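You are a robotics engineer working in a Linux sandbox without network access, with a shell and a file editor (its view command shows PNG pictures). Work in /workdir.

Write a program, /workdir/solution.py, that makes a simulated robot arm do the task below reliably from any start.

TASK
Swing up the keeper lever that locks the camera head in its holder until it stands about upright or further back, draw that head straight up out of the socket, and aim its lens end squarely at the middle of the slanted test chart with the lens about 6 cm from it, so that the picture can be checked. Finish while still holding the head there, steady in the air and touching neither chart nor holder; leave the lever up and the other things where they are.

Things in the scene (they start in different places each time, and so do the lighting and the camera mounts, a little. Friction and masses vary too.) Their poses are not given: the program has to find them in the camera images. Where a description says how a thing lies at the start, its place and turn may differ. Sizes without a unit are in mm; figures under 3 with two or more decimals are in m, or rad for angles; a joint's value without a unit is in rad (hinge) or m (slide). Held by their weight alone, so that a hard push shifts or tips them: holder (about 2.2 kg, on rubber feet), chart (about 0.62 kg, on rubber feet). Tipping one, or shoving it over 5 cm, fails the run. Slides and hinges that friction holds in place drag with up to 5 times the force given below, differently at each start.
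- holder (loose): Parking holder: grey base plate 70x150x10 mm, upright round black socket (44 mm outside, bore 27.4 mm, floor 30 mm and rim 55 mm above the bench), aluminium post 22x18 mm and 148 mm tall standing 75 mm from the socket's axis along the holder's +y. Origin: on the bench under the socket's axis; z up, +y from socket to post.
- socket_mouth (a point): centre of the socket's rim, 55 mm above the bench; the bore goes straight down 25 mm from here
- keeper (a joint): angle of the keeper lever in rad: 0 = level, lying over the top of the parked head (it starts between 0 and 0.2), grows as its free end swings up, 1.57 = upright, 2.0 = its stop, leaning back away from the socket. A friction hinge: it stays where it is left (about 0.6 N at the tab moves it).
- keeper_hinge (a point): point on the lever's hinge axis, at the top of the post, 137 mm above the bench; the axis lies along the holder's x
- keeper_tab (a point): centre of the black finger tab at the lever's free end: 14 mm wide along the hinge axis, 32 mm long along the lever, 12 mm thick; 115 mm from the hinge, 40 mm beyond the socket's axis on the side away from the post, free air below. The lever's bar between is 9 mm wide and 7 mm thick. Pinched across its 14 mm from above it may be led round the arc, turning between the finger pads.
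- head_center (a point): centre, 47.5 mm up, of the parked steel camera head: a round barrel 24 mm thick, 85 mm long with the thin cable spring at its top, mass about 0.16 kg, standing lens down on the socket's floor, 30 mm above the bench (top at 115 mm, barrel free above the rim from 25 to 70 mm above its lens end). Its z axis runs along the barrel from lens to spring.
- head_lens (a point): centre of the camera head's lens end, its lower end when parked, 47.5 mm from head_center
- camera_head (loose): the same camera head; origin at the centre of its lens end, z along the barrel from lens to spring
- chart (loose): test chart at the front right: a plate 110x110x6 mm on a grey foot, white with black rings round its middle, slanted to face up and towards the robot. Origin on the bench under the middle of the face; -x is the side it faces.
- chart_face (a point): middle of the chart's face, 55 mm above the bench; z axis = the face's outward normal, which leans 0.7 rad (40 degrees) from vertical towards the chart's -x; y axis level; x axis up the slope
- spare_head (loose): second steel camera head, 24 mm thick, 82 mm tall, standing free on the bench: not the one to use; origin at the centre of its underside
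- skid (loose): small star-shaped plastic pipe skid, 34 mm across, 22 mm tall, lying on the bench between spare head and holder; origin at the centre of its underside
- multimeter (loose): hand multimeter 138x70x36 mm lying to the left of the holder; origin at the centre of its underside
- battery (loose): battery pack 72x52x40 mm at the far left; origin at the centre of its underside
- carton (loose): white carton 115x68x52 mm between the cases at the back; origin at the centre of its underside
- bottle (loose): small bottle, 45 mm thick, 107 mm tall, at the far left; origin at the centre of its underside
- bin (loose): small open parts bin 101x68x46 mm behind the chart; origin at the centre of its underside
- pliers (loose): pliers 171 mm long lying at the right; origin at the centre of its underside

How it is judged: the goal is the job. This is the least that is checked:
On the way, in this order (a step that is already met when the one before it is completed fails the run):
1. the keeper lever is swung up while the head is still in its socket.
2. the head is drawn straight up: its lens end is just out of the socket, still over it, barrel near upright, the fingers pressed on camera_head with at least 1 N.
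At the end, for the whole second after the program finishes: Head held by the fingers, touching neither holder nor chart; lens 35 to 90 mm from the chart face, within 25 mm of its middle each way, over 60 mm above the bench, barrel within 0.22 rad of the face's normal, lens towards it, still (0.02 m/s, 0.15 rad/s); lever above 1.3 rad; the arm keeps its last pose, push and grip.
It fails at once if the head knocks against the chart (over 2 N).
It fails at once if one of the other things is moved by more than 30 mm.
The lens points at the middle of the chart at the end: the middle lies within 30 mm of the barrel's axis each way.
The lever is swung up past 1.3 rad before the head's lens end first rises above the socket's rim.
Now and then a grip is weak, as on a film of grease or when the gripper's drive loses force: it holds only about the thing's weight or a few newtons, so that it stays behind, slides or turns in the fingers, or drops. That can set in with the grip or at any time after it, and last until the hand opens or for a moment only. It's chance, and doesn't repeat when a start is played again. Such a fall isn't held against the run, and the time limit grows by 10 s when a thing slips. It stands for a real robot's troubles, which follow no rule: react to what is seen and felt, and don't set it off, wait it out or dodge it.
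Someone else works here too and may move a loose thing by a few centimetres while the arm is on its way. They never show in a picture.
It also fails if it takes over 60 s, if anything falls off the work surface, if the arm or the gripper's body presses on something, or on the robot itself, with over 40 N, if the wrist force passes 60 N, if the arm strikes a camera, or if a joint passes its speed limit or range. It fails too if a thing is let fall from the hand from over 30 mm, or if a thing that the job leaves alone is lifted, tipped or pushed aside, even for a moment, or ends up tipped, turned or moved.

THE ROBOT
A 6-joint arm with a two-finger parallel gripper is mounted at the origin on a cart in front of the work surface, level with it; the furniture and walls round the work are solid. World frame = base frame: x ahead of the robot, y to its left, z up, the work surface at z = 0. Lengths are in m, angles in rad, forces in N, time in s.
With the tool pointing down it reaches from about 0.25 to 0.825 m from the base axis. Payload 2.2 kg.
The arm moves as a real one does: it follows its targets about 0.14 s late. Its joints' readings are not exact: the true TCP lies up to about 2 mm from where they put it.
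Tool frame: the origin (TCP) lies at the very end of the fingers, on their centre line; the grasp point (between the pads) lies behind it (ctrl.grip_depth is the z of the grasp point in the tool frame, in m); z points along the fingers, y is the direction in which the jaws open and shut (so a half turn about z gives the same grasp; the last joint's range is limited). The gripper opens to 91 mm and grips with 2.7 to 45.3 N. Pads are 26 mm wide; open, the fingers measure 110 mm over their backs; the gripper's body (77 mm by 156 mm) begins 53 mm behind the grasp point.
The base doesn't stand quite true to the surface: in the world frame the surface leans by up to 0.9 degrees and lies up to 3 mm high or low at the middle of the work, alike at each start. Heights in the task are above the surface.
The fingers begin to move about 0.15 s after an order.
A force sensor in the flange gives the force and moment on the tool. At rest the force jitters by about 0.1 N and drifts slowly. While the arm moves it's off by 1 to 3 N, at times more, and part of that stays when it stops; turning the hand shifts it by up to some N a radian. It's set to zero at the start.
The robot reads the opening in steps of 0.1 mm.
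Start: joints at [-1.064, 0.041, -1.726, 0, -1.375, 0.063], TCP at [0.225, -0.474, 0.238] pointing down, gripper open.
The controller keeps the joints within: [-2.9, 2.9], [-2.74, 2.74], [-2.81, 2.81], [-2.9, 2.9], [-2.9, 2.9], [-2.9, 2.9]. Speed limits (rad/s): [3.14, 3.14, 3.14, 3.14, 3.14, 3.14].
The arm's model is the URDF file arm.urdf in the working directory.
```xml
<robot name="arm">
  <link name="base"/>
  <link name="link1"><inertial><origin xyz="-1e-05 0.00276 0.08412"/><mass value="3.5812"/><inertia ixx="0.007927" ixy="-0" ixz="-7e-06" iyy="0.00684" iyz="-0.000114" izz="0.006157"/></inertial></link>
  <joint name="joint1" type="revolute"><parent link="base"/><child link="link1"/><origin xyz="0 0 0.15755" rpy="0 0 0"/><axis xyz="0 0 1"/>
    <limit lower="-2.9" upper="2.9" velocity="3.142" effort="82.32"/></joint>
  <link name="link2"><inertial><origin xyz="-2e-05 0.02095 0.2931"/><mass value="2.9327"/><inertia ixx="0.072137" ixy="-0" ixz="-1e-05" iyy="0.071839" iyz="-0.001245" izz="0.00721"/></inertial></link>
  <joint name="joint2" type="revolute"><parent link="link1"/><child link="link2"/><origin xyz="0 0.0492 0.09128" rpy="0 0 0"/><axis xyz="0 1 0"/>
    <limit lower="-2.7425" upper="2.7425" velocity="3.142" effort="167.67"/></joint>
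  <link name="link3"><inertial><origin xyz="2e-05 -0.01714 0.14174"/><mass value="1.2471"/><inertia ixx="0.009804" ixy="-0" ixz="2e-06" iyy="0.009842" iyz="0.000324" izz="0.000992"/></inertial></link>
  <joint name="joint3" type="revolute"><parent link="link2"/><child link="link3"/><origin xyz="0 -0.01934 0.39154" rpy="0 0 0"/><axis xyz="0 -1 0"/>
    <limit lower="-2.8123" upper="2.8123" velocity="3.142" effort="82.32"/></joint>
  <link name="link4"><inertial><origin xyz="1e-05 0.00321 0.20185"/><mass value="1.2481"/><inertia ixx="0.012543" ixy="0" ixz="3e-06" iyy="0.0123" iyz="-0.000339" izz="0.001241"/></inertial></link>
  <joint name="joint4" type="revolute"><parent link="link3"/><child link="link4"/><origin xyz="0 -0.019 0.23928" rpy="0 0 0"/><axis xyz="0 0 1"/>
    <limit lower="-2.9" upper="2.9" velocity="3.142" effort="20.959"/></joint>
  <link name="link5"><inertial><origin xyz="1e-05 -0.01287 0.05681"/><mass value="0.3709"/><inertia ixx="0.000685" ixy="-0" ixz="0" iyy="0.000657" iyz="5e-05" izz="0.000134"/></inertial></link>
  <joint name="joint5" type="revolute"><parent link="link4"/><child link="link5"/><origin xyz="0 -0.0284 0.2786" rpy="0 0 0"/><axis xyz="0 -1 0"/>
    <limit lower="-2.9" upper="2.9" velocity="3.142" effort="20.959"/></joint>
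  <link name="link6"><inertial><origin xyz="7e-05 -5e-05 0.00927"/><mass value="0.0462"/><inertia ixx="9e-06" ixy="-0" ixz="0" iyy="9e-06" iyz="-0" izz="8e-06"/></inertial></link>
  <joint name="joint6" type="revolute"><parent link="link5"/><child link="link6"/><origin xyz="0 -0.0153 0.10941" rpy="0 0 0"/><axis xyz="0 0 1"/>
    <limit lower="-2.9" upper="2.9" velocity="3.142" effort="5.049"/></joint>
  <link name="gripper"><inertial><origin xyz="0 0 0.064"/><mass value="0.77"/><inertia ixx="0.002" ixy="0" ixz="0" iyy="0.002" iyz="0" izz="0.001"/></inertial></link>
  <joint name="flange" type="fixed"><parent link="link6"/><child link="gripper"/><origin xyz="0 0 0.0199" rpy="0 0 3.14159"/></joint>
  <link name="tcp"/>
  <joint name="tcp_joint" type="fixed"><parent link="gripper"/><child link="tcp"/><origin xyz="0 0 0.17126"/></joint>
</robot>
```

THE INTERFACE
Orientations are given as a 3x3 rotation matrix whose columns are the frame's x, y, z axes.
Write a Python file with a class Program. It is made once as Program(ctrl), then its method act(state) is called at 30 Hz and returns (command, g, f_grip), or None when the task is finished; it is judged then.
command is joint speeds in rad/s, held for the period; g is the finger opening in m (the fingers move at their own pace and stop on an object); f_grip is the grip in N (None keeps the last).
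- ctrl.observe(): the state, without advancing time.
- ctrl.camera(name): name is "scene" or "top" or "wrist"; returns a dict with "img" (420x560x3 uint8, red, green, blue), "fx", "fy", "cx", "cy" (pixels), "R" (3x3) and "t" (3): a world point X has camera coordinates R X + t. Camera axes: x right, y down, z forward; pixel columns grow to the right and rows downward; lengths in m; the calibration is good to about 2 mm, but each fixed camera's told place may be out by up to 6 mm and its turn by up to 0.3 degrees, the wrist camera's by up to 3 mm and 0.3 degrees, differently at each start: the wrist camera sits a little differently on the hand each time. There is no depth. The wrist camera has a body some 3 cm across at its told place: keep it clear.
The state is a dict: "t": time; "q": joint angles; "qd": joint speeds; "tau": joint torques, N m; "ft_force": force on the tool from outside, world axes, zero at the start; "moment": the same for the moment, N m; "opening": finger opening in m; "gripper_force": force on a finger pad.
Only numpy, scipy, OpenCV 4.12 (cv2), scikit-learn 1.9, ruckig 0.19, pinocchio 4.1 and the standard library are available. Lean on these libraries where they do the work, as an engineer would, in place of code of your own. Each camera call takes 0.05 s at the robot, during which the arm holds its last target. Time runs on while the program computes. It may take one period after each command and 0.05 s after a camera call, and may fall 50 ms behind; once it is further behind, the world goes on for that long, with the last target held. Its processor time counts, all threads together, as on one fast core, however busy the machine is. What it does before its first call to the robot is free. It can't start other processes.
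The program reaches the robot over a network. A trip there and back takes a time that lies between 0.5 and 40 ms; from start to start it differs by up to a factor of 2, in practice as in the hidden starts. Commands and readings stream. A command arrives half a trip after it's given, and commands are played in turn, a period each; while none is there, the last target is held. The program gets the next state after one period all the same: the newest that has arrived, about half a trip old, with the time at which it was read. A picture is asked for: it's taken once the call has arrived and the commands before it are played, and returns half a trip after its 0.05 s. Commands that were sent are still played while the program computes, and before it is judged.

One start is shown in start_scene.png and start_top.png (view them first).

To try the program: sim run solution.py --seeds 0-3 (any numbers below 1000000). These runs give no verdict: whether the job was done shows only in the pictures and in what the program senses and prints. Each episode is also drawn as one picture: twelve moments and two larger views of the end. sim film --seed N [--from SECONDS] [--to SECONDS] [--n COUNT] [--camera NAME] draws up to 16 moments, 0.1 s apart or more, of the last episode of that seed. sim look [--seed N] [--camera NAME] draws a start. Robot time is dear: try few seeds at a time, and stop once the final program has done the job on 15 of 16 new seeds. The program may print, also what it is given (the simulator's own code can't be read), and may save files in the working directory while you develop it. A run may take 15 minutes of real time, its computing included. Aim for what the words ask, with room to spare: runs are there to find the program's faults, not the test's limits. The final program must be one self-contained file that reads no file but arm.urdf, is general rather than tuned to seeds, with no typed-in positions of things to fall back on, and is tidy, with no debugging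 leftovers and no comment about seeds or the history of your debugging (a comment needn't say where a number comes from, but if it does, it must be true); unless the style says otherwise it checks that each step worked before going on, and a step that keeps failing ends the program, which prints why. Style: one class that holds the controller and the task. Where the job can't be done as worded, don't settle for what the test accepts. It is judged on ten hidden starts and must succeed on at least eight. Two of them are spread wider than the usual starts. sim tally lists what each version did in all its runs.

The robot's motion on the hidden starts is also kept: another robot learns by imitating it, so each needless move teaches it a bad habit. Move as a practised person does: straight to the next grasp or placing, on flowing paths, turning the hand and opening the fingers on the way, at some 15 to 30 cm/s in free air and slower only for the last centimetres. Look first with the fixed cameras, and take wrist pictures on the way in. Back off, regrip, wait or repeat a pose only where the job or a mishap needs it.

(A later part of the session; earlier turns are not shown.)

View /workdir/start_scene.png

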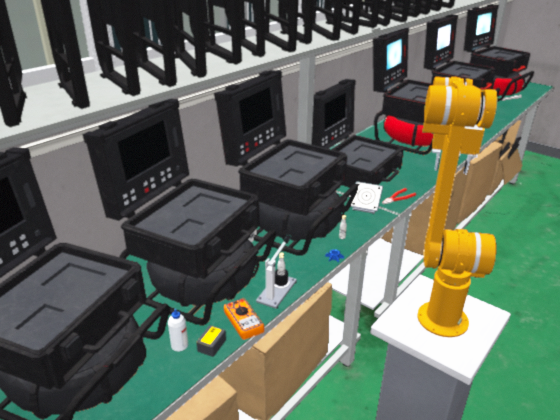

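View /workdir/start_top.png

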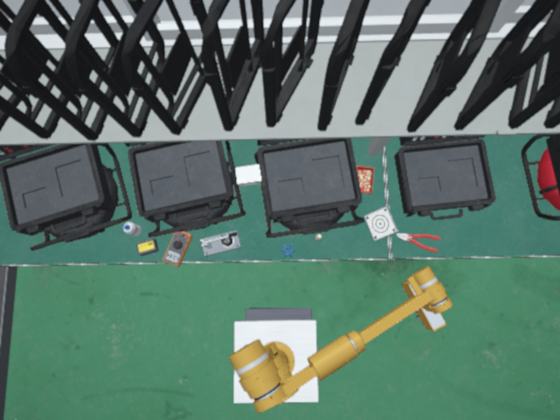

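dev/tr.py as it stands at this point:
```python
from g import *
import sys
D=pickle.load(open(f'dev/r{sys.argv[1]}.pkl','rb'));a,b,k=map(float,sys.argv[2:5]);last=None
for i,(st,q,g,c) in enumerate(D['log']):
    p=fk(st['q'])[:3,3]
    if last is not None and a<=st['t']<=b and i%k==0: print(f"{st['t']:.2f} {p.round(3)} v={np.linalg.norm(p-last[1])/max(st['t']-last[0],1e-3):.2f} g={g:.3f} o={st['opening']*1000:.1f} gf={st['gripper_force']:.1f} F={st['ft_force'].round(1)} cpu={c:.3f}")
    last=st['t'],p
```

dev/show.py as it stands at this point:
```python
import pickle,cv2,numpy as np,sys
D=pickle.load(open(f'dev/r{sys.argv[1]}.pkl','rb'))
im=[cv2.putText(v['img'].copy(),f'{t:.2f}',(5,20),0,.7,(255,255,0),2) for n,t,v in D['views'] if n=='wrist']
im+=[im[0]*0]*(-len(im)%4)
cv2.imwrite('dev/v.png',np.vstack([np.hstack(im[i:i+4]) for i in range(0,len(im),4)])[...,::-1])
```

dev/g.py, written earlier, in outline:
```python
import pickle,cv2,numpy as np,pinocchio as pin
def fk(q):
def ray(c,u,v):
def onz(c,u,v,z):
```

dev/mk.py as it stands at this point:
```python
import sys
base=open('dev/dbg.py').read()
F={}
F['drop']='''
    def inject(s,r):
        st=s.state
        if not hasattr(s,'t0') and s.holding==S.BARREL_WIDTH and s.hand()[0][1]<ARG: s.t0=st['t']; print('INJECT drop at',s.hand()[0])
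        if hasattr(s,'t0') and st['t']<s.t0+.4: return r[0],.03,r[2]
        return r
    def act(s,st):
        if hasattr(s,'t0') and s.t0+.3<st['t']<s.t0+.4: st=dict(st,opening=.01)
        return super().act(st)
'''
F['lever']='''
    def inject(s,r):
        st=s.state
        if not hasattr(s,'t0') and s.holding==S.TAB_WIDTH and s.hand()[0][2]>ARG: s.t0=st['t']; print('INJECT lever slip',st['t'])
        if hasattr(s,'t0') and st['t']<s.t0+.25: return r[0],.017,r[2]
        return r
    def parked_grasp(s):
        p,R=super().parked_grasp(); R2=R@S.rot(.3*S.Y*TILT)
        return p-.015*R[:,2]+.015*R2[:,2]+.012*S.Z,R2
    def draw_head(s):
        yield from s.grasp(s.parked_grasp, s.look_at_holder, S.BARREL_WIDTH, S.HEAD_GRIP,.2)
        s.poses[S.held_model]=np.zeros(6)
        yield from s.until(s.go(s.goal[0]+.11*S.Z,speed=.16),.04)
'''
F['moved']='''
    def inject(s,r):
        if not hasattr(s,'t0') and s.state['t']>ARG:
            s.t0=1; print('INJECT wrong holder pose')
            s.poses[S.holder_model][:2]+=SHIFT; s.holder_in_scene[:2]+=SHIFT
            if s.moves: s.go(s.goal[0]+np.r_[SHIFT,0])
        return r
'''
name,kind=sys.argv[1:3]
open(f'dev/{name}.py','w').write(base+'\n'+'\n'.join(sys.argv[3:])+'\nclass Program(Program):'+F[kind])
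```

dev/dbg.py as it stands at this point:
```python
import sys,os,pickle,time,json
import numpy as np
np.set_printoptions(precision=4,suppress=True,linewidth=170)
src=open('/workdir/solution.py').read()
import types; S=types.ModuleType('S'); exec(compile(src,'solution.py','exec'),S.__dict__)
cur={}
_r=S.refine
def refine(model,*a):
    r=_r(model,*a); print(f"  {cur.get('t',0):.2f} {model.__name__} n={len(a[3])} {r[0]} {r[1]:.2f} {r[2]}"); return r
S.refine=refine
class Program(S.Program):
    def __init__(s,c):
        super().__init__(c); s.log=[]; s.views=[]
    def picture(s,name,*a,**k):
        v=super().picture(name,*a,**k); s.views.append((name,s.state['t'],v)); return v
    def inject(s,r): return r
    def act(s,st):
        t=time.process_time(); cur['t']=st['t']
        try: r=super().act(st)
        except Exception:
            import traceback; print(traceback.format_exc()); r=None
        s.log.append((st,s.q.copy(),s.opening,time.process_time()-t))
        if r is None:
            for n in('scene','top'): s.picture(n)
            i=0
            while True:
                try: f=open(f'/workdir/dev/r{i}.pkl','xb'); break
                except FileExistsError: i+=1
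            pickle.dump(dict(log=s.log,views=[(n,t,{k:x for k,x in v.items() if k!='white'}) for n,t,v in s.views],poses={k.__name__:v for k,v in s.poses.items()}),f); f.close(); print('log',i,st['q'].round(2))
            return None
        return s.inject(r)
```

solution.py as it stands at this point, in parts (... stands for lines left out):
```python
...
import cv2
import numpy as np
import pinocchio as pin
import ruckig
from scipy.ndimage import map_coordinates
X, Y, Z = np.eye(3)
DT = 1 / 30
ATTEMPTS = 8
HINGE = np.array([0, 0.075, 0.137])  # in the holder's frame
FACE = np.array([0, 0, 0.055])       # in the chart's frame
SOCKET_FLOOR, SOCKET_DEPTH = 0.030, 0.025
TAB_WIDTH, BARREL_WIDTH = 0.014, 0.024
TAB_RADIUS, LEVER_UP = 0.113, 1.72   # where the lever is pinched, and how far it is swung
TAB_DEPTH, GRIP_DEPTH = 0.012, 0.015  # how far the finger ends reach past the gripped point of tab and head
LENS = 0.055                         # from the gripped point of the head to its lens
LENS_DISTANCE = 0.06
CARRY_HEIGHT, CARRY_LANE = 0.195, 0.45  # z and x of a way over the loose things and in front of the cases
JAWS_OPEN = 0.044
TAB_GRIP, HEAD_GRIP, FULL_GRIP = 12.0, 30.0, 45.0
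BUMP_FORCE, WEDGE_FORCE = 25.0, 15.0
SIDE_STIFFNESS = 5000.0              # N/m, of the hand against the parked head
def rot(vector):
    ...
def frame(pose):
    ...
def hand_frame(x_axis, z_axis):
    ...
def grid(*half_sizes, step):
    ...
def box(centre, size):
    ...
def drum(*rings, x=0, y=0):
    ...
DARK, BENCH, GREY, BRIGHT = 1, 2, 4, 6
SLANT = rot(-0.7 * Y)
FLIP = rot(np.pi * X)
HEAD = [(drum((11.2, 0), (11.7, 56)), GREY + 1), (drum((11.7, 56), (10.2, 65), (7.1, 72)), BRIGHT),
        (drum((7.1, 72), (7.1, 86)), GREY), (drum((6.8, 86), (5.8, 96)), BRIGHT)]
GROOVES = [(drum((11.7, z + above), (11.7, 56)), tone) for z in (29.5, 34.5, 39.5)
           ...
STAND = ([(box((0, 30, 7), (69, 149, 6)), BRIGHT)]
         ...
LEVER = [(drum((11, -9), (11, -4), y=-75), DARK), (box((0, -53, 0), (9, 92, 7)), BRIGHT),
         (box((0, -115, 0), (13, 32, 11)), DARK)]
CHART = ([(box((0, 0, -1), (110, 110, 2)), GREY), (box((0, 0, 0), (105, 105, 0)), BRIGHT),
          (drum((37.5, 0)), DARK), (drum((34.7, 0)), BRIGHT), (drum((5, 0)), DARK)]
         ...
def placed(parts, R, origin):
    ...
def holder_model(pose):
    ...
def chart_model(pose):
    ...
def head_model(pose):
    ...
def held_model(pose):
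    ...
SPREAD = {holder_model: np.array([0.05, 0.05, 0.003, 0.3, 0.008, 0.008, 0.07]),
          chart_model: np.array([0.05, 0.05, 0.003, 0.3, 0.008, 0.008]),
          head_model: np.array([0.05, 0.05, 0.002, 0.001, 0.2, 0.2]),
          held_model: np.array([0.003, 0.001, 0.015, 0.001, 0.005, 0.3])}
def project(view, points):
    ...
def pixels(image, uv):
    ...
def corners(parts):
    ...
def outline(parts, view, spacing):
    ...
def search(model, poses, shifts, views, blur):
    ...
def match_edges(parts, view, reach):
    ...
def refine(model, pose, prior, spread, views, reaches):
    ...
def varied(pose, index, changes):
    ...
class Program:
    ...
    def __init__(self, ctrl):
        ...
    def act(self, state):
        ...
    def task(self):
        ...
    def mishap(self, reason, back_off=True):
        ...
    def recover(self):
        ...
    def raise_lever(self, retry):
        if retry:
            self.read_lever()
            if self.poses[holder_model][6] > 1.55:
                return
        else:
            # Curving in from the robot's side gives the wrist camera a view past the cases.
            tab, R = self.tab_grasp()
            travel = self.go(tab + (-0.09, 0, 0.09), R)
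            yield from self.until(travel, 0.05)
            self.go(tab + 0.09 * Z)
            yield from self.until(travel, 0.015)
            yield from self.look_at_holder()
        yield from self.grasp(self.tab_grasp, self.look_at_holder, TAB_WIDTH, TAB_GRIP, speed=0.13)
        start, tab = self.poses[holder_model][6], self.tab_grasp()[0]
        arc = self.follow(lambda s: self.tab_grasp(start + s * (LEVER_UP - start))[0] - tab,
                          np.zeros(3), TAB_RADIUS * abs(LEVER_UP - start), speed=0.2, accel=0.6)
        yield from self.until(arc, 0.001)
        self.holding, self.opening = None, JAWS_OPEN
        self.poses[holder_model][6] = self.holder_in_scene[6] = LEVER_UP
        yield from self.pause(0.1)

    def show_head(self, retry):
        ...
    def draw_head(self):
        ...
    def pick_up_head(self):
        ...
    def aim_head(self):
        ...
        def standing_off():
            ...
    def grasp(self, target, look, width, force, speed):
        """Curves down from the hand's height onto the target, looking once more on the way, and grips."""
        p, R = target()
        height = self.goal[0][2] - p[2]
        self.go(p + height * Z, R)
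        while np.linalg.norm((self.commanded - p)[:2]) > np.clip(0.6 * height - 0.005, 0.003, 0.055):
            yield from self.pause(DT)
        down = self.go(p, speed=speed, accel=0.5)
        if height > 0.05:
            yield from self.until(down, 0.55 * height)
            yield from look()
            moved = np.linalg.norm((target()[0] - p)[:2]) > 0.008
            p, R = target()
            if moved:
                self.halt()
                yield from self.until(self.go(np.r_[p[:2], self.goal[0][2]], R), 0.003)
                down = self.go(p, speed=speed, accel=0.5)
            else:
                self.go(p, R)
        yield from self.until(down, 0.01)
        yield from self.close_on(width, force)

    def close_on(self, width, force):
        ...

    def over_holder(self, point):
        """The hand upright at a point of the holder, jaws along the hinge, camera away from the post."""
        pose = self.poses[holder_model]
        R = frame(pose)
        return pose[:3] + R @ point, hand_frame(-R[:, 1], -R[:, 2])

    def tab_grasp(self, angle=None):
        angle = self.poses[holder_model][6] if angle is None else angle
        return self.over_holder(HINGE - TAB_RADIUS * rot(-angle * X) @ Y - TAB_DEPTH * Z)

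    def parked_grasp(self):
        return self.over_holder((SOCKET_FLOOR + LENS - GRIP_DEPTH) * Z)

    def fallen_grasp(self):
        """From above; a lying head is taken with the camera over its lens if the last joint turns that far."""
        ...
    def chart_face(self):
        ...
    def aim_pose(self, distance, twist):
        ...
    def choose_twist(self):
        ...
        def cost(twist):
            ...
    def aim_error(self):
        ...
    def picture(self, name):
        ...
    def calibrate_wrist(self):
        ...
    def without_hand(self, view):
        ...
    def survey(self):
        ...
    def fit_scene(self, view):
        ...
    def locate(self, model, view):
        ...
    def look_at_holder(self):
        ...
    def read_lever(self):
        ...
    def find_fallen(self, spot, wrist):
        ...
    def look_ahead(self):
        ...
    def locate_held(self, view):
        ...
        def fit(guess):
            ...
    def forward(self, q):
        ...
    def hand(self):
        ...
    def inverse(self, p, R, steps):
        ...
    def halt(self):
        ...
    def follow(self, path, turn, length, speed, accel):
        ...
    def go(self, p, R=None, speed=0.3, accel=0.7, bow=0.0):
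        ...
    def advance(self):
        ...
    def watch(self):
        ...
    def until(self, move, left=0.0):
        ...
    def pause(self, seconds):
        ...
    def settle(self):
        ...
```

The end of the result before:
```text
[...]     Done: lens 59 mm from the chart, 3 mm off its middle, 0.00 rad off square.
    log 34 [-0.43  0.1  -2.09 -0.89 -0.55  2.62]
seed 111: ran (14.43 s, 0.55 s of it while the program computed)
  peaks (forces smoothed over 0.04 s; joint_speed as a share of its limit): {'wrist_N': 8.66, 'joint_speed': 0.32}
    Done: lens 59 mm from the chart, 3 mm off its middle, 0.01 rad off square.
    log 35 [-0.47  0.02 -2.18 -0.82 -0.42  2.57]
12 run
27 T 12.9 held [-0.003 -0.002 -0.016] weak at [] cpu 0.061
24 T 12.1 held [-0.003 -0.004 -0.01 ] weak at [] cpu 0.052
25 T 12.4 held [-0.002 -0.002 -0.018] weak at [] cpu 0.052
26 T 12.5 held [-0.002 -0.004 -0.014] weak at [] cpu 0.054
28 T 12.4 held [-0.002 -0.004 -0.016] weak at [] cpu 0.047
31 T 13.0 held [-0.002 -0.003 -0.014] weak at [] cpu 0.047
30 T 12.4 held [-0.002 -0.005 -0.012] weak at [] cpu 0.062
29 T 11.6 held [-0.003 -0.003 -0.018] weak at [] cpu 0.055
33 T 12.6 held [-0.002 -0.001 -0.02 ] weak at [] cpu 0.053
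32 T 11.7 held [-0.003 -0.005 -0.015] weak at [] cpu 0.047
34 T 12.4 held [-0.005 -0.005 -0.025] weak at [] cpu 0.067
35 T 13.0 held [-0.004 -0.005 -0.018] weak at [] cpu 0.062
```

```bash
cd /workdir; awk '/seed 110:/,/log 34/' dev/o1.txt; python3 dev/tr.py 34 2.4 9.2 2; python3 dev/show.py 34; grep holder_model dev/o1.txt | awk '{print $1,$3,$(NF-1),$NF}' | awk '$1>0' | sort -k3 -n | head -20 | tr '\n' ';'
```

View /workdir/dev/v.png

```text
seed 110: ran (13.75 s, 0.48 s of it while the program computed)
  peaks (forces smoothed over 0.04 s; joint_speed as a share of its limit): {'wrist_N': 29.64, 'joint_speed': 0.4}
  printed:
      0.00 holder_model n=2 [ 0.4375  0.0779  0.0021 -0.1328 -0.0016  0.0013  0.095 ] 0.60 103
      0.00 chart_model n=2 [ 0.5271 -0.4497  0.0014 -1.1459  0.0001  0.0001] 0.70 55
      0.00 holder_model n=1 [ 0.4421  0.0771  0.0021 -0.0804 -0.002   0.0012  0.0596] 0.85 84
      2.83 holder_model n=1 [ 0.4444  0.0807 -0.0019 -0.0831  0.0025  0.006   0.0128] 0.76 180
      3.71 holder_model n=1 [ 0.4418  0.0813 -0.0031 -0.0866 -0.0004  0.0081  0.0028] 0.83 276
      7.19 holder_model n=1 [ 0.4419  0.0788 -0.     -0.0853  0.0037  0.0078  1.72  ] 0.89 285
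      10.68 chart_model n=1 [ 0.5431 -0.4518 -0.0063 -1.1546 -0.0013  0.0013] 0.77 397
      10.72 held_model n=1 [-0.0023 -0.0001 -0.003  -0.     -0.0009 -0.0687] 0.77 134
      10.72 held_model n=1 [-0.0045 -0.0004 -0.0037  0.     -0.003  -0.0203] 0.98 162
      10.72 held_model n=1 [-0.0046 -0.0004 -0.0039 -0.     -0.0032 -0.0216] 0.97 155
      10.72 held_model n=1 [-0.0046 -0.0004 -0.0039 -0.     -0.0031 -0.0212] 0.96 153
      11.50 chart_model n=1 [ 0.543  -0.4481 -0.005  -1.1552 -0.0017  0.0025] 0.77 357
      11.53 held_model n=1 [-0.0049 -0.0005 -0.0044  0.     -0.005  -0.0242] 0.96 155
      12.32 chart_model n=1 [ 0.5426 -0.4475 -0.0039 -1.156  -0.002   0.0039] 0.76 386
      12.35 held_model n=1 [-0.005  -0.0005 -0.0046  0.     -0.006  -0.0249] 0.97 156
    Done: lens 59 mm from the chart, 3 mm off its middle, 0.00 rad off square.
    log 34 [-0.43  0.1  -2.09 -0.89 -0.55  2.62]
2.44 [ 0.319 -0.073  0.232] v=0.30 g=0.044 o=44.0 gf=0.0 F=[-2.1 -1.8 -0.1] cpu=0.000
2.51 [ 0.323 -0.054  0.232] v=0.30 g=0.044 o=44.0 gf=0.0 F=[-1.6 -3.7 -0.3] cpu=0.000
2.58 [ 0.326 -0.035  0.231] v=0.29 g=0.044 o=44.0 gf=0.0 F=[-2.3 -2.3  0.2] cpu=0.000
2.64 [ 0.327 -0.017  0.229] v=0.27 g=0.044 o=44.0 gf=0.0 F=[-2.6 -1.9 -0.2] cpu=0.000
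2.71 [ 0.33  -0.001  0.227] v=0.24 g=0.044 o=44.0 gf=0.0 F=[-3.3 -2.1  0.5] cpu=0.000
2.83 [0.337 0.021 0.227] v=0.18 g=0.044 o=44.0 gf=0.0 F=[-2.3 -1.  -1. ] cpu=0.006
2.89 [0.341 0.027 0.227] v=0.11 g=0.044 o=44.0 gf=0.0 F=[-2.5 -2.1 -0.8] cpu=0.000
2.96 [0.347 0.033 0.227] v=0.13 g=0.044 o=44.0 gf=0.0 F=[-3.3 -1.5 -0.5] cpu=0.000
3.02 [0.357 0.037 0.227] v=0.17 g=0.044 o=44.0 gf=0.0 F=[-3.1 -1.6 -0.5] cpu=0.000
3.09 [0.37  0.039 0.227] v=0.20 g=0.044 o=44.0 gf=0.0 F=[-2.9 -1.5  0.3] cpu=0.001
3.16 [0.384 0.041 0.227] v=0.23 g=0.044 o=44.0 gf=0.0 F=[-3.7 -0.8 -0.5] cpu=0.000
3.23 [0.399 0.042 0.227] v=0.22 g=0.044 o=44.0 gf=0.0 F=[-2.8 -1.4  0. ] cpu=0.000
3.29 [0.413 0.043 0.226] v=0.19 g=0.044 o=44.0 gf=0.0 F=[-1.9 -1.9  0.2] cpu=0.000
3.36 [0.423 0.043 0.223] v=0.16 g=0.044 o=44.0 gf=0.0 F=[-2.1 -1.9  0.8] cpu=0.000
3.42 [0.43  0.043 0.217] v=0.13 g=0.044 o=44.0 gf=0.0 F=[-1.8 -1.5  0.6] cpu=0.000
3.49 [0.435 0.043 0.211] v=0.12 g=0.044 o=44.0 gf=0.0 F=[-2.9 -2.2 -0.5] cpu=0.000
3.56 [0.44  0.044 0.205] v=0.11 g=0.044 o=44.0 gf=0.0 F=[-3.8 -1.4 -0.5] cpu=0.000
3.62 [0.444 0.044 0.199] v=0.11 g=0.044 o=44.0 gf=0.0 F=[-3.3 -1.9  1.4] cpu=0.034
3.74 [0.444 0.043 0.185] v=0.11 g=0.044 o=44.0 gf=0.0 F=[-2.8 -1.4  0.4] cpu=0.000
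3.81 [0.443 0.043 0.178] v=0.11 g=0.044 o=44.0 gf=0.0 F=[-2.  -1.9  0.8] cpu=0.000
3.88 [0.443 0.043 0.17 ] v=0.13 g=0.044 o=44.0 gf=0.0 F=[-3.  -2.   0.5] cpu=0.000
3.94 [0.443 0.043 0.161] v=0.14 g=0.044 o=44.0 gf=0.0 F=[-2.2 -1.8  0.5] cpu=0.000
4.01 [0.441 0.043 0.151] v=0.15 g=0.044 o=44.0 gf=0.0 F=[-2.6 -1.4  0.5] cpu=0.000
4.08 [0.441 0.042 0.142] v=0.13 g=0.000 o=44.0 gf=0.0 F=[-3.1 -1.5 -0.4] cpu=0.001
4.14 [0.44  0.042 0.134] v=0.11 g=0.000 o=44.0 gf=0.0 F=[-2.8 -1.3  0. ] cpu=0.000
4.21 [0.44  0.042 0.129] v=0.08 g=0.000 o=43.5 gf=0.0 F=[-2.9 -1.4 -0.3] cpu=0.000
4.28 [0.44  0.043 0.125] v=0.04 g=0.000 o=38.7 gf=0.0 F=[-2.4 -2.  -0.5] cpu=0.000
4.34 [0.44  0.043 0.124] v=0.02 g=0.000 o=32.0 gf=0.0 F=[-2.7 -1.8 -0.1] cpu=0.000
4.41 [0.44  0.043 0.123] v=0.01 g=0.000 o=24.7 gf=0.0 F=[-3.  -1.9  0.2] cpu=0.000
4.47 [0.44  0.044 0.123] v=0.00 g=0.000 o=17.4 gf=0.0 F=[-2.9 -1.7  0.5] cpu=0.000
4.54 [0.44  0.044 0.123] v=0.00 g=0.000 o=13.9 gf=12.0 F=[-2.8 -2.4  0.3] cpu=0.000
4.61 [0.44  0.044 0.123] v=0.00 g=0.000 o=13.9 gf=12.0 F=[-2.8 -2.5 -0.1] cpu=0.000
4.67 [0.44  0.044 0.123] v=0.00 g=0.000 o=13.9 gf=12.0 F=[-3.  -2.4 -0.5] cpu=0.000
4.74 [0.44  0.044 0.123] v=0.00 g=0.000 o=13.9 gf=12.0 F=[-3.  -2.2 -0.6] cpu=0.000
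4.81 [0.44  0.044 0.123] v=0.00 g=0.000 o=13.9 gf=12.0 F=[-2.  -2.3 -1.4] cpu=0.000
4.88 [0.439 0.044 0.124] v=0.03 g=0.000 o=13.9 gf=12.0 F=[ 4.1 -0.5 -4. ] cpu=0.000
4.94 [0.437 0.044 0.129] v=0.09 g=0.000 o=13.9 gf=12.0 F=[ 2.8 -2.4 -3.9] cpu=0.000
5.01 [0.437 0.045 0.138] v=0.15 g=0.000 o=14.0 gf=12.0 F=[ 1.7 -4.8 -3.8] cpu=0.000
5.08 [0.438 0.047 0.149] v=0.18 g=0.000 o=13.9 gf=12.0 F=[ 2.7 -4.8 -3.2] cpu=0.000
5.14 [0.439 0.051 0.161] v=0.19 g=0.000 o=13.9 gf=12.0 F=[ 1.4 -5.6 -2.6] cpu=0.000
5.21 [0.44  0.057 0.173] v=0.20 g=0.000 o=13.9 gf=12.0 F=[ 1.2 -6.  -2.8] cpu=0.001
5.28 [0.441 0.064 0.184] v=0.20 g=0.000 o=13.9 gf=12.0 F=[ 0.9 -5.8 -1.3] cpu=0.000
5.34 [0.442 0.072 0.194] v=0.20 g=0.000 o=13.9 gf=12.0 F=[ 1.7 -5.6 -1. ] cpu=0.000
5.41 [0.443 0.081 0.204] v=0.20 g=0.000 o=13.9 gf=12.0 F=[-0.5 -5.2 -1.1] cpu=0.000
5.47 [0.444 0.092 0.213] v=0.21 g=0.000 o=13.9 gf=12.0 F=[-0.5 -3.1 -4.6] cpu=0.000
5.54 [0.445 0.103 0.22 ] v=0.20 g=0.000 o=13.9 gf=12.0 F=[ 0.4 -4.5 -4.9] cpu=0.000
5.61 [0.446 0.115 0.226] v=0.20 g=0.000 o=13.9 gf=12.0 F=[ 0.9 -3.3 -2.7] cpu=0.000
5.67 [0.447 0.127 0.23 ] v=0.19 g=0.000 o=13.9 gf=12.0 F=[ 0.1 -4.2 -1.3] cpu=0.000
5.74 [0.448 0.139 0.233] v=0.18 g=0.000 o=13.9 gf=12.0 F=[-0.2 -4.6 -1.7] cpu=0.000
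5.81 [0.449 0.15  0.234] v=0.15 g=0.000 o=13.9 gf=12.0 F=[-1.2 -4.9 -0.7] cpu=0.000
5.88 [0.45  0.158 0.234] v=0.12 g=0.000 o=13.9 gf=12.0 F=[-2.3 -4.4 -0.5] cpu=0.000
5.94 [0.451 0.165 0.234] v=0.08 g=0.044 o=13.9 gf=12.0 F=[-2.4 -4.2 -1.8] cpu=0.000
6.01 [0.451 0.168 0.233] v=0.05 g=0.044 o=13.9 gf=12.0 F=[-2.8 -4.9 -2.1] cpu=0.000
6.08 [0.451 0.171 0.233] v=0.03 g=0.044 o=14.3 gf=0.0 F=[-2.9 -1.8 -0.6] cpu=0.000
6.14 [0.451 0.172 0.234] v=0.02 g=0.044 o=19.2 gf=0.0 F=[-2.8 -1.5 -0.2] cpu=0.000
6.21 [0.451 0.172 0.234] v=0.00 g=0.044 o=25.9 gf=0.0 F=[-3.  -1.7 -0.2] cpu=0.000
6.28 [0.452 0.172 0.234] v=0.02 g=0.044 o=33.2 gf=0.0 F=[-2.9 -1.  -0.1] cpu=0.000
6.34 [0.453 0.169 0.235] v=0.07 g=0.044 o=40.3 gf=0.0 F=[-2.8 -1.  -0.1] cpu=0.000
6.41 [0.453 0.162 0.237] v=0.12 g=0.044 o=43.0 gf=0.0 F=[-3.   0.1  0.5] cpu=0.001
6.47 [0.452 0.151 0.236] v=0.17 g=0.044 o=43.8 gf=0.0 F=[-2.2 -0.1  1. ] cpu=0.000
6.54 [0.451 0.139 0.236] v=0.19 g=0.044 o=43.9 gf=0.0 F=[-2.7 -1.3 -0.4] cpu=0.000
6.61 [0.449 0.126 0.236] v=0.19 g=0.044 o=44.0 gf=0.0 F=[-1.8 -1.6  0.1] cpu=0.000
6.67 [0.448 0.114 0.235] v=0.19 g=0.044 o=44.0 gf=0.0 F=[-2.5 -1.6 -0.6] cpu=0.000
6.74 [0.446 0.102 0.233] v=0.17 g=0.044 o=44.0 gf=0.0 F=[-3.2 -1.3  0.3] cpu=0.000
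6.81 [0.445 0.093 0.229] v=0.14 g=0.044 o=44.0 gf=0.0 F=[-3.2 -1.3  0.5] cpu=0.000
6.88 [0.444 0.088 0.222] v=0.14 g=0.044 o=44.0 gf=0.0 F=[-2.9 -1.7  0.9] cpu=0.000
6.94 [0.444 0.084 0.214] v=0.13 g=0.044 o=44.0 gf=0.0 F=[-3.3 -2.6  1.4] cpu=0.000
7.01 [0.444 0.083 0.205] v=0.16 g=0.044 o=44.0 gf=0.0 F=[-2.6 -1.3  0.8] cpu=0.000
7.08 [0.444 0.082 0.193] v=0.18 g=0.044 o=44.0 gf=0.0 F=[-2.6 -1.2 -0. ] cpu=0.001
7.19 [0.443 0.082 0.171] v=0.19 g=0.044 o=44.0 gf=0.0 F=[-3.5 -1.  -0.6] cpu=0.008
7.26 [0.443 0.082 0.162] v=0.13 g=0.044 o=44.0 gf=0.0 F=[-2.7 -2.   0.9] cpu=0.000
7.33 [0.443 0.08  0.153] v=0.14 g=0.044 o=44.0 gf=0.0 F=[-2.5 -1.4  1.2] cpu=0.000
7.39 [0.444 0.079 0.142] v=0.17 g=0.044 o=44.0 gf=0.0 F=[-2.9 -1.3  0.1] cpu=0.000
7.46 [0.444 0.077 0.13 ] v=0.18 g=0.044 o=44.0 gf=0.0 F=[-3.1 -1.8 -0.5] cpu=0.000
7.53 [0.444 0.076 0.119] v=0.18 g=0.044 o=44.0 gf=0.0 F=[-3.4 -1.5 -0.4] cpu=0.000
7.59 [0.444 0.075 0.107] v=0.17 g=0.044 o=44.0 gf=0.0 F=[-2.6 -1.8  0.1] cpu=0.000
7.66 [0.444 0.075 0.097] v=0.15 g=0.000 o=44.0 gf=0.0 F=[-2.6 -1.4  0.3] cpu=0.000
7.72 [0.443 0.075 0.089] v=0.12 g=0.000 o=44.0 gf=0.0 F=[-2.1 -1.4 -0.3] cpu=0.000
7.79 [0.443 0.075 0.082] v=0.09 g=0.000 o=43.5 gf=0.0 F=[-2.8 -1.5  0.1] cpu=0.000
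7.86 [0.443 0.075 0.078] v=0.05 g=0.000 o=38.7 gf=0.0 F=[-2.1 -1.1  0.1] cpu=0.000
7.92 [0.443 0.075 0.076] v=0.03 g=0.000 o=32.0 gf=0.0 F=[-2.3 -1.3  0.4] cpu=0.001
7.99 [0.443 0.075 0.074] v=0.03 g=0.000 o=24.7 gf=0.2 F=[-2.4 -1.4  0.8] cpu=0.000
8.06 [0.444 0.076 0.074] v=0.00 g=0.000 o=23.8 gf=29.9 F=[-6.9 -4.8 28.8] cpu=0.000
8.12 [0.444 0.076 0.074] v=0.00 g=0.000 o=23.8 gf=29.9 F=[-7.7 -5.7 29.4] cpu=0.000
8.19 [0.444 0.076 0.074] v=0.00 g=0.000 o=23.8 gf=29.9 F=[-7.9 -5.7 29.6] cpu=0.000
8.26 [0.444 0.076 0.074] v=0.00 g=0.000 o=23.8 gf=29.9 F=[-7.7 -6.1 28.8] cpu=0.000
8.32 [0.444 0.076 0.074] v=0.00 g=0.000 o=23.8 gf=29.9 F=[-6.7 -5.7 23.6] cpu=0.000
8.39 [0.443 0.076 0.074] v=0.01 g=0.000 o=23.8 gf=29.9 F=[-3.  -1.9 -2.1] cpu=0.000
8.46 [0.442 0.076 0.076] v=0.05 g=0.000 o=23.8 gf=29.9 F=[ 1.6 -2.4 -5. ] cpu=0.001
8.53 [0.441 0.076 0.082] v=0.11 g=0.000 o=23.8 gf=29.9 F=[ 4.5 -2.4 -4.7] cpu=0.000
8.59 [0.441 0.076 0.092] v=0.15 g=0.000 o=23.8 gf=29.9 F=[ 4.5 -3.3 -5.3] cpu=0.000
8.66 [0.44  0.076 0.102] v=0.16 g=0.000 o=23.8 gf=29.9 F=[-1.7 -1.  -2. ] cpu=0.000
8.72 [0.438 0.076 0.113] v=0.16 g=0.000 o=23.8 gf=29.9 F=[-3.6 -2.1 -3. ] cpu=0.001
8.79 [0.438 0.076 0.124] v=0.17 g=0.000 o=23.8 gf=29.9 F=[-3.  -1.9 -2.6] cpu=0.000
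8.86 [0.439 0.076 0.136] v=0.18 g=0.000 o=23.8 gf=29.9 F=[-2.7 -1.6 -2.5] cpu=0.000
8.93 [0.439 0.076 0.148] v=0.18 g=0.000 o=23.8 gf=29.9 F=[-1.8 -2.3 -2.7] cpu=0.000
8.99 [0.439 0.076 0.159] v=0.16 g=0.000 o=23.8 gf=29.9 F=[-2.9 -1.9 -2.3] cpu=0.000
9.06 [0.44  0.076 0.169] v=0.14 g=0.000 o=23.8 gf=29.9 F=[-2.7 -2.3 -2.3] cpu=0.000
9.12 [0.44  0.076 0.178] v=0.13 g=0.000 o=23.8 gf=29.9 F=[-2.4 -1.  -1.5] cpu=0.000
9.19 [0.441 0.073 0.185] v=0.12 g=0.000 o=23.8 gf=29.9 F=[-2.  -0.4 -1.5] cpu=0.000
3.84 n=1 0.15 44;3.95 n=1 0.46 148;7.03 n=1 0.49 159;3.71 n=1 0.51 170;7.28 n=1 0.52 165;2.83 n=1 0.56 143;2.77 n=1 0.65 148;2.78 n=1 0.68 167;2.93 n=1 0.69 207;2.95 n=1 0.71 175;6.93 n=1 0.71 233;7.37 n=1 0.71 231;3.29 n=1 0.72 210;7.03 n=1 0.72 232;3.05 n=1 0.75 194;3.07 n=1 0.75 186;2.83 n=1 0.76 180;3.62 n=1 0.76 252;3.07 n=1 0.77 246;3.64 n=1 0.77 249;
```

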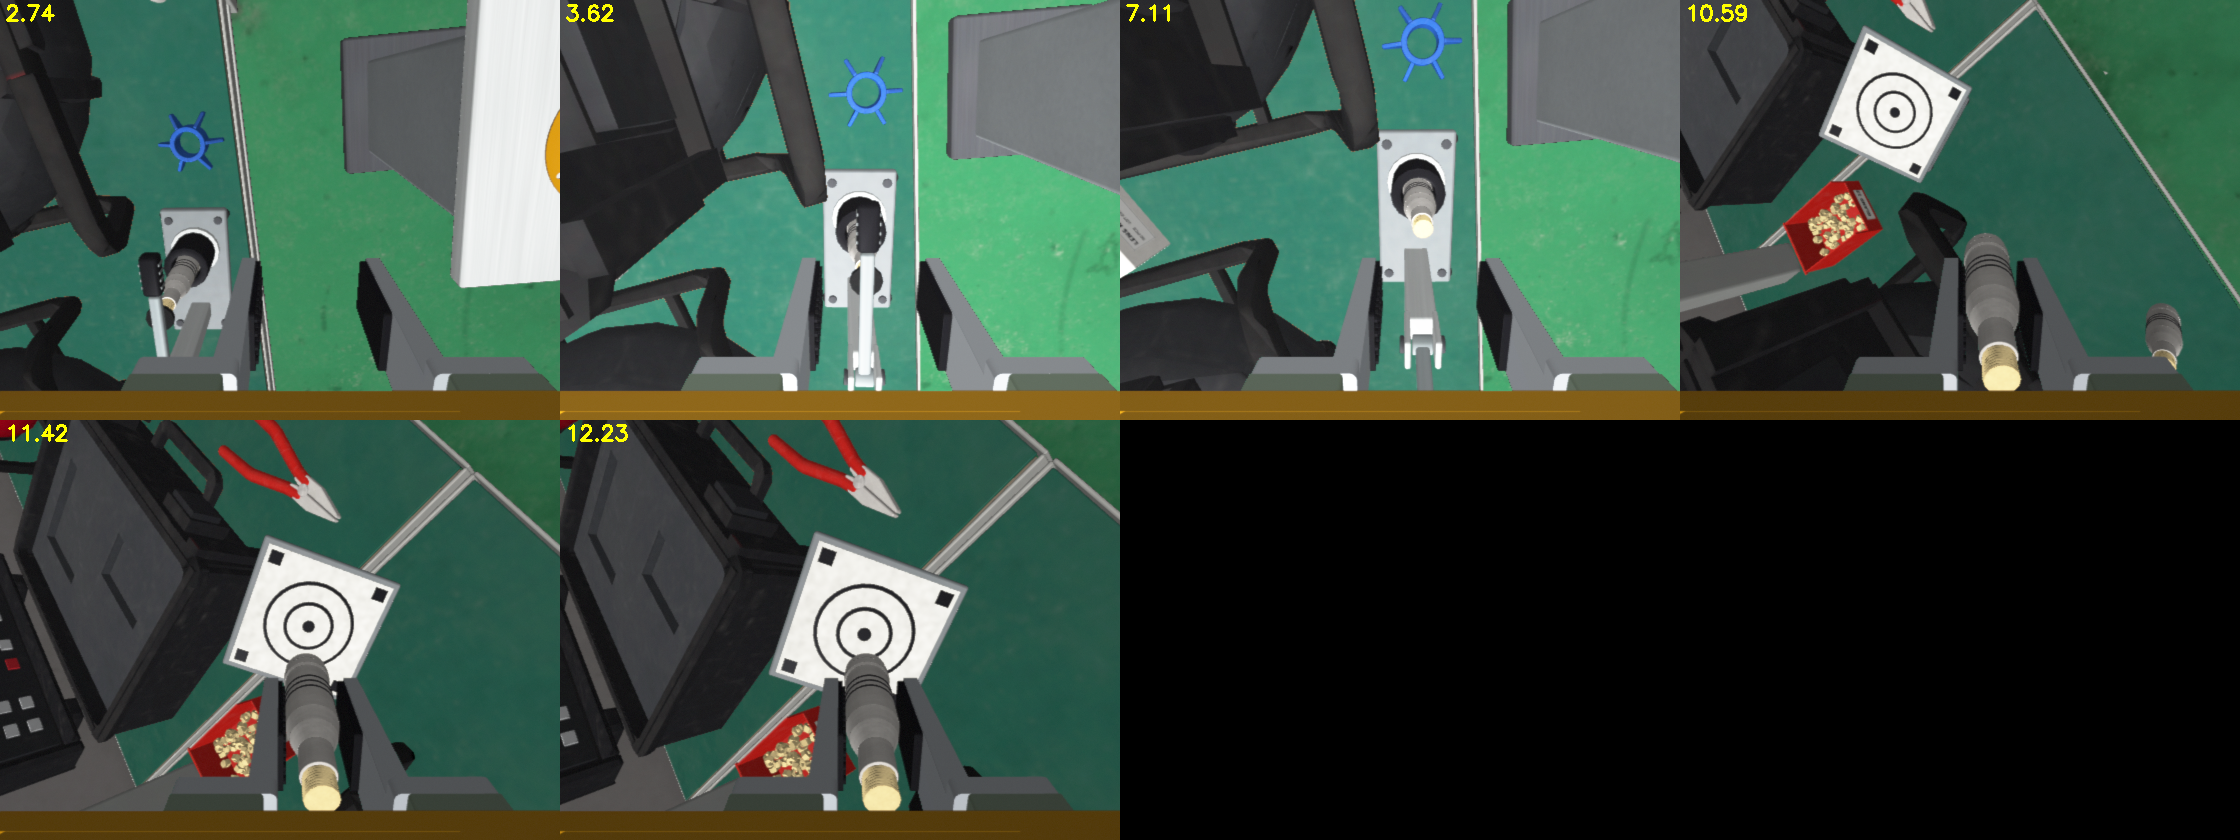

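```bash
cd /workdir; cat > dev/t5.py <<'E'
from g import *
L=pickle.load(open('dev/r34.pkl','rb'))['log']
for st,q,g,c in L:
    if 7.3<st['t']<8.15: print(f"{st['t']:.2f}",fk(q)[:3,3],fk(st['q'])[:3,3],(st['q']-q)*1000,g)
print()
for r in range(24,36):
    L=pickle.load(open(f'dev/r{r}.pkl','rb'))['log']
    i=[k for k,l in enumerate(L) if abs(l[0]['opening']-.0238)<.0003 and l[0]['gripper_force']>20][0]
    print(r,(fk(L[i-1][0]['q'])-fk(L[i-1][1]))[:3,3]*1000,L[i+2][0]['ft_force']-L[i-3][0]['ft_force'],' end',(fk(L[-1][0]['q'])-fk(L[-1][1]))[:3,3]*1000,np.linalg.norm((fk(L[-1][0]['q'])-fk(L[-4][0]['q']))[:3,3])*1000)
E
python3 dev/t5.py
```

```text
7.33 [0.4423 0.0763 0.1221] [0.4434 0.0805 0.1526] [  8.9135 -33.2318  32.6739  -0.9623 -60.8243   9.6718] 0.044
7.36 [0.4423 0.0757 0.1161] [0.4436 0.0797 0.1475] [  8.8665 -34.9997  32.8107  -1.8224 -62.4999  10.2868] 0.044
7.39 [0.4423 0.0753 0.1103] [0.4437 0.0789 0.142 ] [  8.495  -36.4342  32.2644  -2.5019 -63.3917  10.2592] 0.044
7.42 [0.4423 0.0751 0.1046] [0.4438 0.0782 0.1363] [  7.4746 -37.6672  31.1916  -2.869  -63.6316   9.2196] 0.044
7.46 [0.4423 0.075  0.0991] [0.4438 0.0774 0.1304] [  5.9729 -38.5225  29.6359  -2.9989 -63.0632   7.4697] 0.044
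7.49 [0.4423 0.075  0.0941] [0.4438 0.0766 0.1244] [  4.4048 -38.6809  27.6752  -3.0374 -61.3717   5.6179] 0.044
7.53 [0.4423 0.075  0.0897] [0.4438 0.076  0.1186] [  3.077  -37.9957  25.3985  -3.0731 -58.5288   4.0707] 0.044
7.56 [0.4423 0.075  0.0858] [0.4437 0.0755 0.1128] [  2.0574 -36.4963  22.9305  -3.0961 -54.7137   2.8893] 0.044
7.59 [0.4423 0.075  0.0824] [0.4437 0.0752 0.1073] [  1.3418 -34.2896  20.36    -3.121  -50.1771   2.0249] 0.044
7.62 [0.4423 0.075  0.0797] [0.4436 0.0749 0.102 ] [  0.8838 -31.5124  17.7866  -3.1425 -45.1115   1.433 ] 0.0
7.66 [0.4423 0.075  0.0774] [0.4435 0.0748 0.0972] [  0.5932 -28.2823  15.2533  -3.1635 -39.702    1.0104] 0.0
7.69 [0.4423 0.075  0.0758] [0.4434 0.0747 0.0928] [  0.4284 -24.7002  12.8129  -3.1724 -33.9643   0.7267] 0.0
7.72 [0.4423 0.075  0.0747] [0.4433 0.0747 0.0888] [  0.3246 -20.7993  10.488   -2.7191 -28.0239   0.5214] 0.0
7.76 [0.4423 0.075  0.074 ] [0.4432 0.0749 0.0853] [  0.2715 -16.8088   8.3434  -1.9604 -22.2602   0.3652] 0.0
7.79 [0.4423 0.075  0.0736] [0.4431 0.075  0.0824] [  0.2465 -13.0014   6.4291  -1.4769 -16.9555   0.2565] 0.0
7.83 [0.4423 0.075  0.0735] [0.443 0.075 0.08 ] [  0.2307  -9.6288   4.8121  -1.2694 -12.3437   0.1763] 0.0
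7.86 [0.4423 0.075  0.0735] [0.4429 0.075  0.0782] [ 0.2093 -6.8638  3.5531 -1.1568 -8.5936  0.1177] 0.0
7.89 [0.4424 0.0785 0.07  ] [0.4429 0.075  0.0769] [ -7.2813 -12.0363   3.1908  -1.1341 -13.5904  -7.3082] 0.0
7.92 [0.4424 0.0785 0.07  ] [0.4429 0.075  0.076 ] [ -7.3038 -10.6234   2.6216  -1.0085 -11.6026  -7.3326] 0.0
7.96 [0.4424 0.0785 0.07  ] [0.4431 0.0751 0.0753] [-7.2845 -9.3736  2.3193 -0.9037 -9.5564 -7.3346] 0.0
7.99 [0.4424 0.0785 0.07  ] [0.4434 0.0752 0.0744] [-7.2178 -7.6272  2.088  -0.7958 -7.1749 -7.3284] 0.0
8.03 [0.4424 0.0785 0.07  ] [0.4436 0.0754 0.0741] [-6.8188 -6.3427  2.6738 -1.0219 -6.9089 -6.1824] 0.0
8.06 [0.4424 0.0785 0.07  ] [0.4436 0.0755 0.074 ] [-6.452  -5.8537  2.9163 -1.1893 -6.9057 -5.2062] 0.0
8.09 [0.4422 0.0786 0.0701] [0.4436 0.0756 0.074 ] [-6.3794 -5.2228  3.2421 -1.2348 -6.6104 -4.5879] 0.0
8.12 [0.4419 0.0786 0.0705] [0.4436 0.0757 0.074 ] [-6.5203 -3.9699  3.7147 -1.2268 -5.5811 -4.2863] 0.0

24 [ 0.9891 -0.8891  2.1159] [-1.7802  0.1405  6.1858]  end [ 1.0054 -0.2467  1.465 ] 0.019309044019948037
25 [ 0.764  -0.1     1.7104] [-1.3428 -0.2733  4.0429]  end [ 0.8881 -0.2879  1.0591] 0.47984590559271834
26 [ 0.8361 -0.0252  1.5045] [-1.0646 -0.284   2.4551]  end [ 0.5912 -0.3173  1.1372] 0.19729769816465242
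27 [ 0.3712 -1.459   1.4173] [-0.8842 -0.3215 10.5273]  end [ 1.849  -1.2341  3.0107] 0.008955250936603109
28 [0.7731 0.0766 1.6522] [-0.663  -0.1304  3.0726]  end [ 1.8714 -1.1066  2.4578] 1.07622896479177
29 [ 0.7557 -1.7626  1.8507] [-1.3245  0.0133  3.6049]  end [-1.0439 -0.6962 -0.2064] 0.012118961264334897
30 [0.6627 0.1833 1.6958] [-0.9144  0.0975  3.866 ]  end [ 0.3707 -0.5906  1.1177] 0.005906708939591431
31 [0.7189 0.2456 1.7417] [-0.9943  0.2106  4.52  ]  end [ 0.5514 -0.2386  1.0099] 0.0616154042492961
32 [ 0.7668 -0.9806  3.2174] [-3.0763  0.3597 13.8618]  end [-1.0255 -0.2957 -0.4876] 2.100527767351509
33 [0.7241 0.025  1.5047] [-0.6985 -0.3689  2.5984]  end [ 0.7515 -0.274   1.0924] 0.33407648836305776
34 [ 0.9856 -3.2958  4.3833] [-4.5394 -4.0203 27.9427]  end [ 1.3333 -1.3236  2.2572] 0.00972296966476727
35 [ 1.607  -1.4539  2.6619] [-2.632  -1.042   8.2151]  end [ 2.027  -1.0235  2.8285] 0.027170608516844823
```

```bash
cd /workdir; python3 dev/tr.py 32 10.8 12 1; python3 - <<'E'
s=open('solution.py').read()
def rep(a,b):
    global s
    assert s.count(a)>=1,a
    s=s.replace(a,b)
rep('''        start, tab = self.poses[holder_model][6], self.tab_grasp()[0]
        arc = self.follow(lambda s: self.tab_grasp(start + s * (LEVER_UP - start))[0] - tab,
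                          np.zeros(3), TAB_RADIUS * abs(LEVER_UP - start), speed=0.2, accel=0.6)
''','''        start, R = self.poses[holder_model][6], frame(self.poses[holder_model])
        arc = self.follow(lambda s: R @ (tab_point(start + s * (LEVER_UP - start)) - tab_point(start)),
                          np.zeros(3), TAB_RADIUS * abs(LEVER_UP - start), speed=0.2, accel=0.6)
''')
rep('''    def tab_grasp(self, angle=None):
        angle = self.poses[holder_model][6] if angle is None else angle
        return self.over_holder(HINGE - TAB_RADIUS * rot(-angle * X) @ Y - TAB_DEPTH * Z)
''','''    def tab_grasp(self):
        return self.over_holder(tab_point(self.poses[holder_model][6]) - TAB_DEPTH * Z)
''')
rep('''def grid(''','''def tab_point(angle):
    return HINGE - TAB_RADIUS * rot(-angle * X) @ Y


def grid(''')
rep('''        yield from self.until(down, 0.01)
''','''        # The fingers start late and need time to close, the more so on something thin.
        while np.linalg.norm(self.commanded - p) > (0.01 if width == TAB_WIDTH else 0.003):
            yield from self.pause(DT)
''')
open('solution.py','w').write(s)
s=open('dev/dbg.py').read()
rep("        if r is None:\n","""        if r is None:
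            s.tail=getattr(s,'tail',[])+[st]
            if len(s.tail)<36: return np.zeros(6),s.opening,s.grip
            V=np.array([S.pin.computeFrameJacobian(s.arm,s.data,x['q'],s.tcp,S.pin.LOCAL)@x['qd'] for x in s.tail])
            Q=[s.forward(x['q']) for x in s.tail]
            print('tail: v',max(np.linalg.norm(a[0]-b[0]+.04*(a[1]-b[1])[:,2])*30 for a,b in zip(Q,Q[1:])).round(4),'w',np.linalg.norm(V[:,3:],axis=1).max().round(3))
""")
open('dev/dbg.py','w').write(s)
E
sim run dev/dbg.py --seeds 108-111 > dev/o1.txt; grep -v -e '_model' -e drawn -e printed dev/o1.txt
```

```text
10.87 [ 0.43  -0.292  0.156] v=0.11 g=0.000 o=23.8 gf=30.0 F=[ 1.4  2.4 -4. ] cpu=0.008
10.90 [ 0.43  -0.292  0.153] v=0.08 g=0.000 o=23.8 gf=30.0 F=[ 0.8  2.7 -3.5] cpu=0.006
10.93 [ 0.43  -0.293  0.151] v=0.07 g=0.000 o=23.8 gf=30.0 F=[ 1.2  3.  -3.4] cpu=0.000
10.97 [ 0.431 -0.294  0.149] v=0.07 g=0.000 o=23.8 gf=30.0 F=[ 1.1  3.  -2.9] cpu=0.000
11.00 [ 0.432 -0.295  0.147] v=0.08 g=0.000 o=23.8 gf=30.0 F=[ 1.2  3.1 -3. ] cpu=0.000
11.03 [ 0.432 -0.297  0.144] v=0.08 g=0.000 o=23.8 gf=30.0 F=[ 1.4  3.3 -3.1] cpu=0.001
11.07 [ 0.433 -0.298  0.142] v=0.08 g=0.000 o=23.8 gf=30.0 F=[ 1.7  2.8 -3.1] cpu=0.000
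11.10 [ 0.434 -0.298  0.139] v=0.08 g=0.000 o=23.8 gf=30.0 F=[ 1.5  3.1 -3.8] cpu=0.000
11.13 [ 0.434 -0.299  0.137] v=0.07 g=0.000 o=23.8 gf=30.0 F=[ 1.7  2.7 -3.6] cpu=0.000
11.17 [ 0.434 -0.3    0.135] v=0.06 g=0.000 o=23.8 gf=30.0 F=[ 1.6  2.  -3.5] cpu=0.001
11.20 [ 0.435 -0.3    0.133] v=0.05 g=0.000 o=23.8 gf=30.0 F=[ 1.8  2.3 -3.3] cpu=0.000
11.23 [ 0.435 -0.3    0.132] v=0.04 g=0.000 o=23.8 gf=30.0 F=[ 1.6  2.4 -3.3] cpu=0.000
11.27 [ 0.435 -0.3    0.131] v=0.03 g=0.000 o=23.8 gf=30.0 F=[ 1.9  2.7 -3.3] cpu=0.000
11.30 [ 0.435 -0.299  0.13 ] v=0.02 g=0.000 o=23.8 gf=30.0 F=[ 1.6  2.7 -3.3] cpu=0.000
11.33 [ 0.435 -0.299  0.13 ] v=0.01 g=0.000 o=23.8 gf=30.0 F=[ 1.7  2.7 -3.4] cpu=0.000
11.37 [ 0.435 -0.299  0.129] v=0.01 g=0.000 o=23.8 gf=30.0 F=[ 1.3  2.7 -3.3] cpu=0.000
11.40 [ 0.435 -0.299  0.129] v=0.00 g=0.000 o=23.8 gf=30.0 F=[ 1.6  2.5 -3. ] cpu=0.000
11.43 [ 0.435 -0.299  0.129] v=0.00 g=0.000 o=23.8 gf=30.0 F=[ 1.3  2.5 -3.1] cpu=0.000
11.47 [ 0.435 -0.299  0.129] v=0.00 g=0.000 o=23.8 gf=30.0 F=[ 1.7  2.4 -2.9] cpu=0.000
11.50 [ 0.435 -0.299  0.129] v=0.00 g=0.000 o=23.8 gf=30.0 F=[ 1.3  2.5 -3. ] cpu=0.000
11.53 [ 0.435 -0.299  0.129] v=0.00 g=0.000 o=23.8 gf=30.0 F=[ 1.5  2.4 -2.7] cpu=0.000
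11.57 [ 0.435 -0.299  0.129] v=0.00 g=0.000 o=23.8 gf=30.0 F=[ 1.6  2.8 -3.1] cpu=0.000
11.60 [ 0.435 -0.299  0.129] v=0.00 g=0.000 o=23.8 gf=30.0 F=[ 1.3  2.5 -3.8] cpu=0.043
11.68 [ 0.436 -0.3    0.131] v=0.02 g=0.000 o=23.8 gf=30.0 F=[ 1.2  2.2 -3.2] cpu=0.007
11.72 [ 0.437 -0.3    0.131] v=0.02 g=0.000 o=23.8 gf=30.0 F=[ 1.5  2.4 -3.3] cpu=0.003
seed 108: ran (16.46 s, 0.53 s of it while the program computed)
  peaks (forces smoothed over 0.04 s; joint_speed as a share of its limit): {'wrist_N': 12.57, 'joint_speed': 0.27}; upsets: ['chart was moved 27 mm at 11.9 s']
    8.8 s, show_head: the grip went weak, so the head was set back
    Done: lens 59 mm from the chart, 1 mm off its middle, 0.00 rad off square.
    tail: v 0.0017 w 0.007
    log 39 [-0.35 -0.09 -2.29 -0.89 -0.56  2.46]
seed 109: ran (14.37 s, 0.53 s of it while the program computed)
  peaks (forces smoothed over 0.04 s; joint_speed as a share of its limit): {'wrist_N': 10.46, 'joint_speed': 0.37}
    Done: lens 59 mm from the chart, 1 mm off its middle, 0.00 rad off square.
    tail: v 0.0114 w 0.015
    log 36 [-0.31 -0.18 -2.37 -0.9  -0.61  2.68]
seed 110: ran (16.19 s, 0.46 s of it while the program computed)
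  peaks (forces smoothed over 0.04 s; joint_speed as a share of its limit): {'wrist_N': 8.12, 'joint_speed': 0.4}
    8.6 s, show_head: the grip went weak, so the head was set back
    Done: lens 59 mm from the chart, 2 mm off its middle, 0.00 rad off square.
    tail: v 0.0049 w 0.013
    log 38 [-0.43  0.12 -2.08 -0.89 -0.55  2.63]
seed 111: ran (15.71 s, 0.56 s of it while the program computed)
  peaks (forces smoothed over 0.04 s; joint_speed as a share of its limit): {'wrist_N': 9.37, 'joint_speed': 0.32}
    Done: lens 58 mm from the chart, 2 mm off its middle, 0.01 rad off square.
    tail: v 0.0003 w 0.005
    log 37 [-0.46  0.03 -2.17 -0.82 -0.42  2.58]
4 run
```

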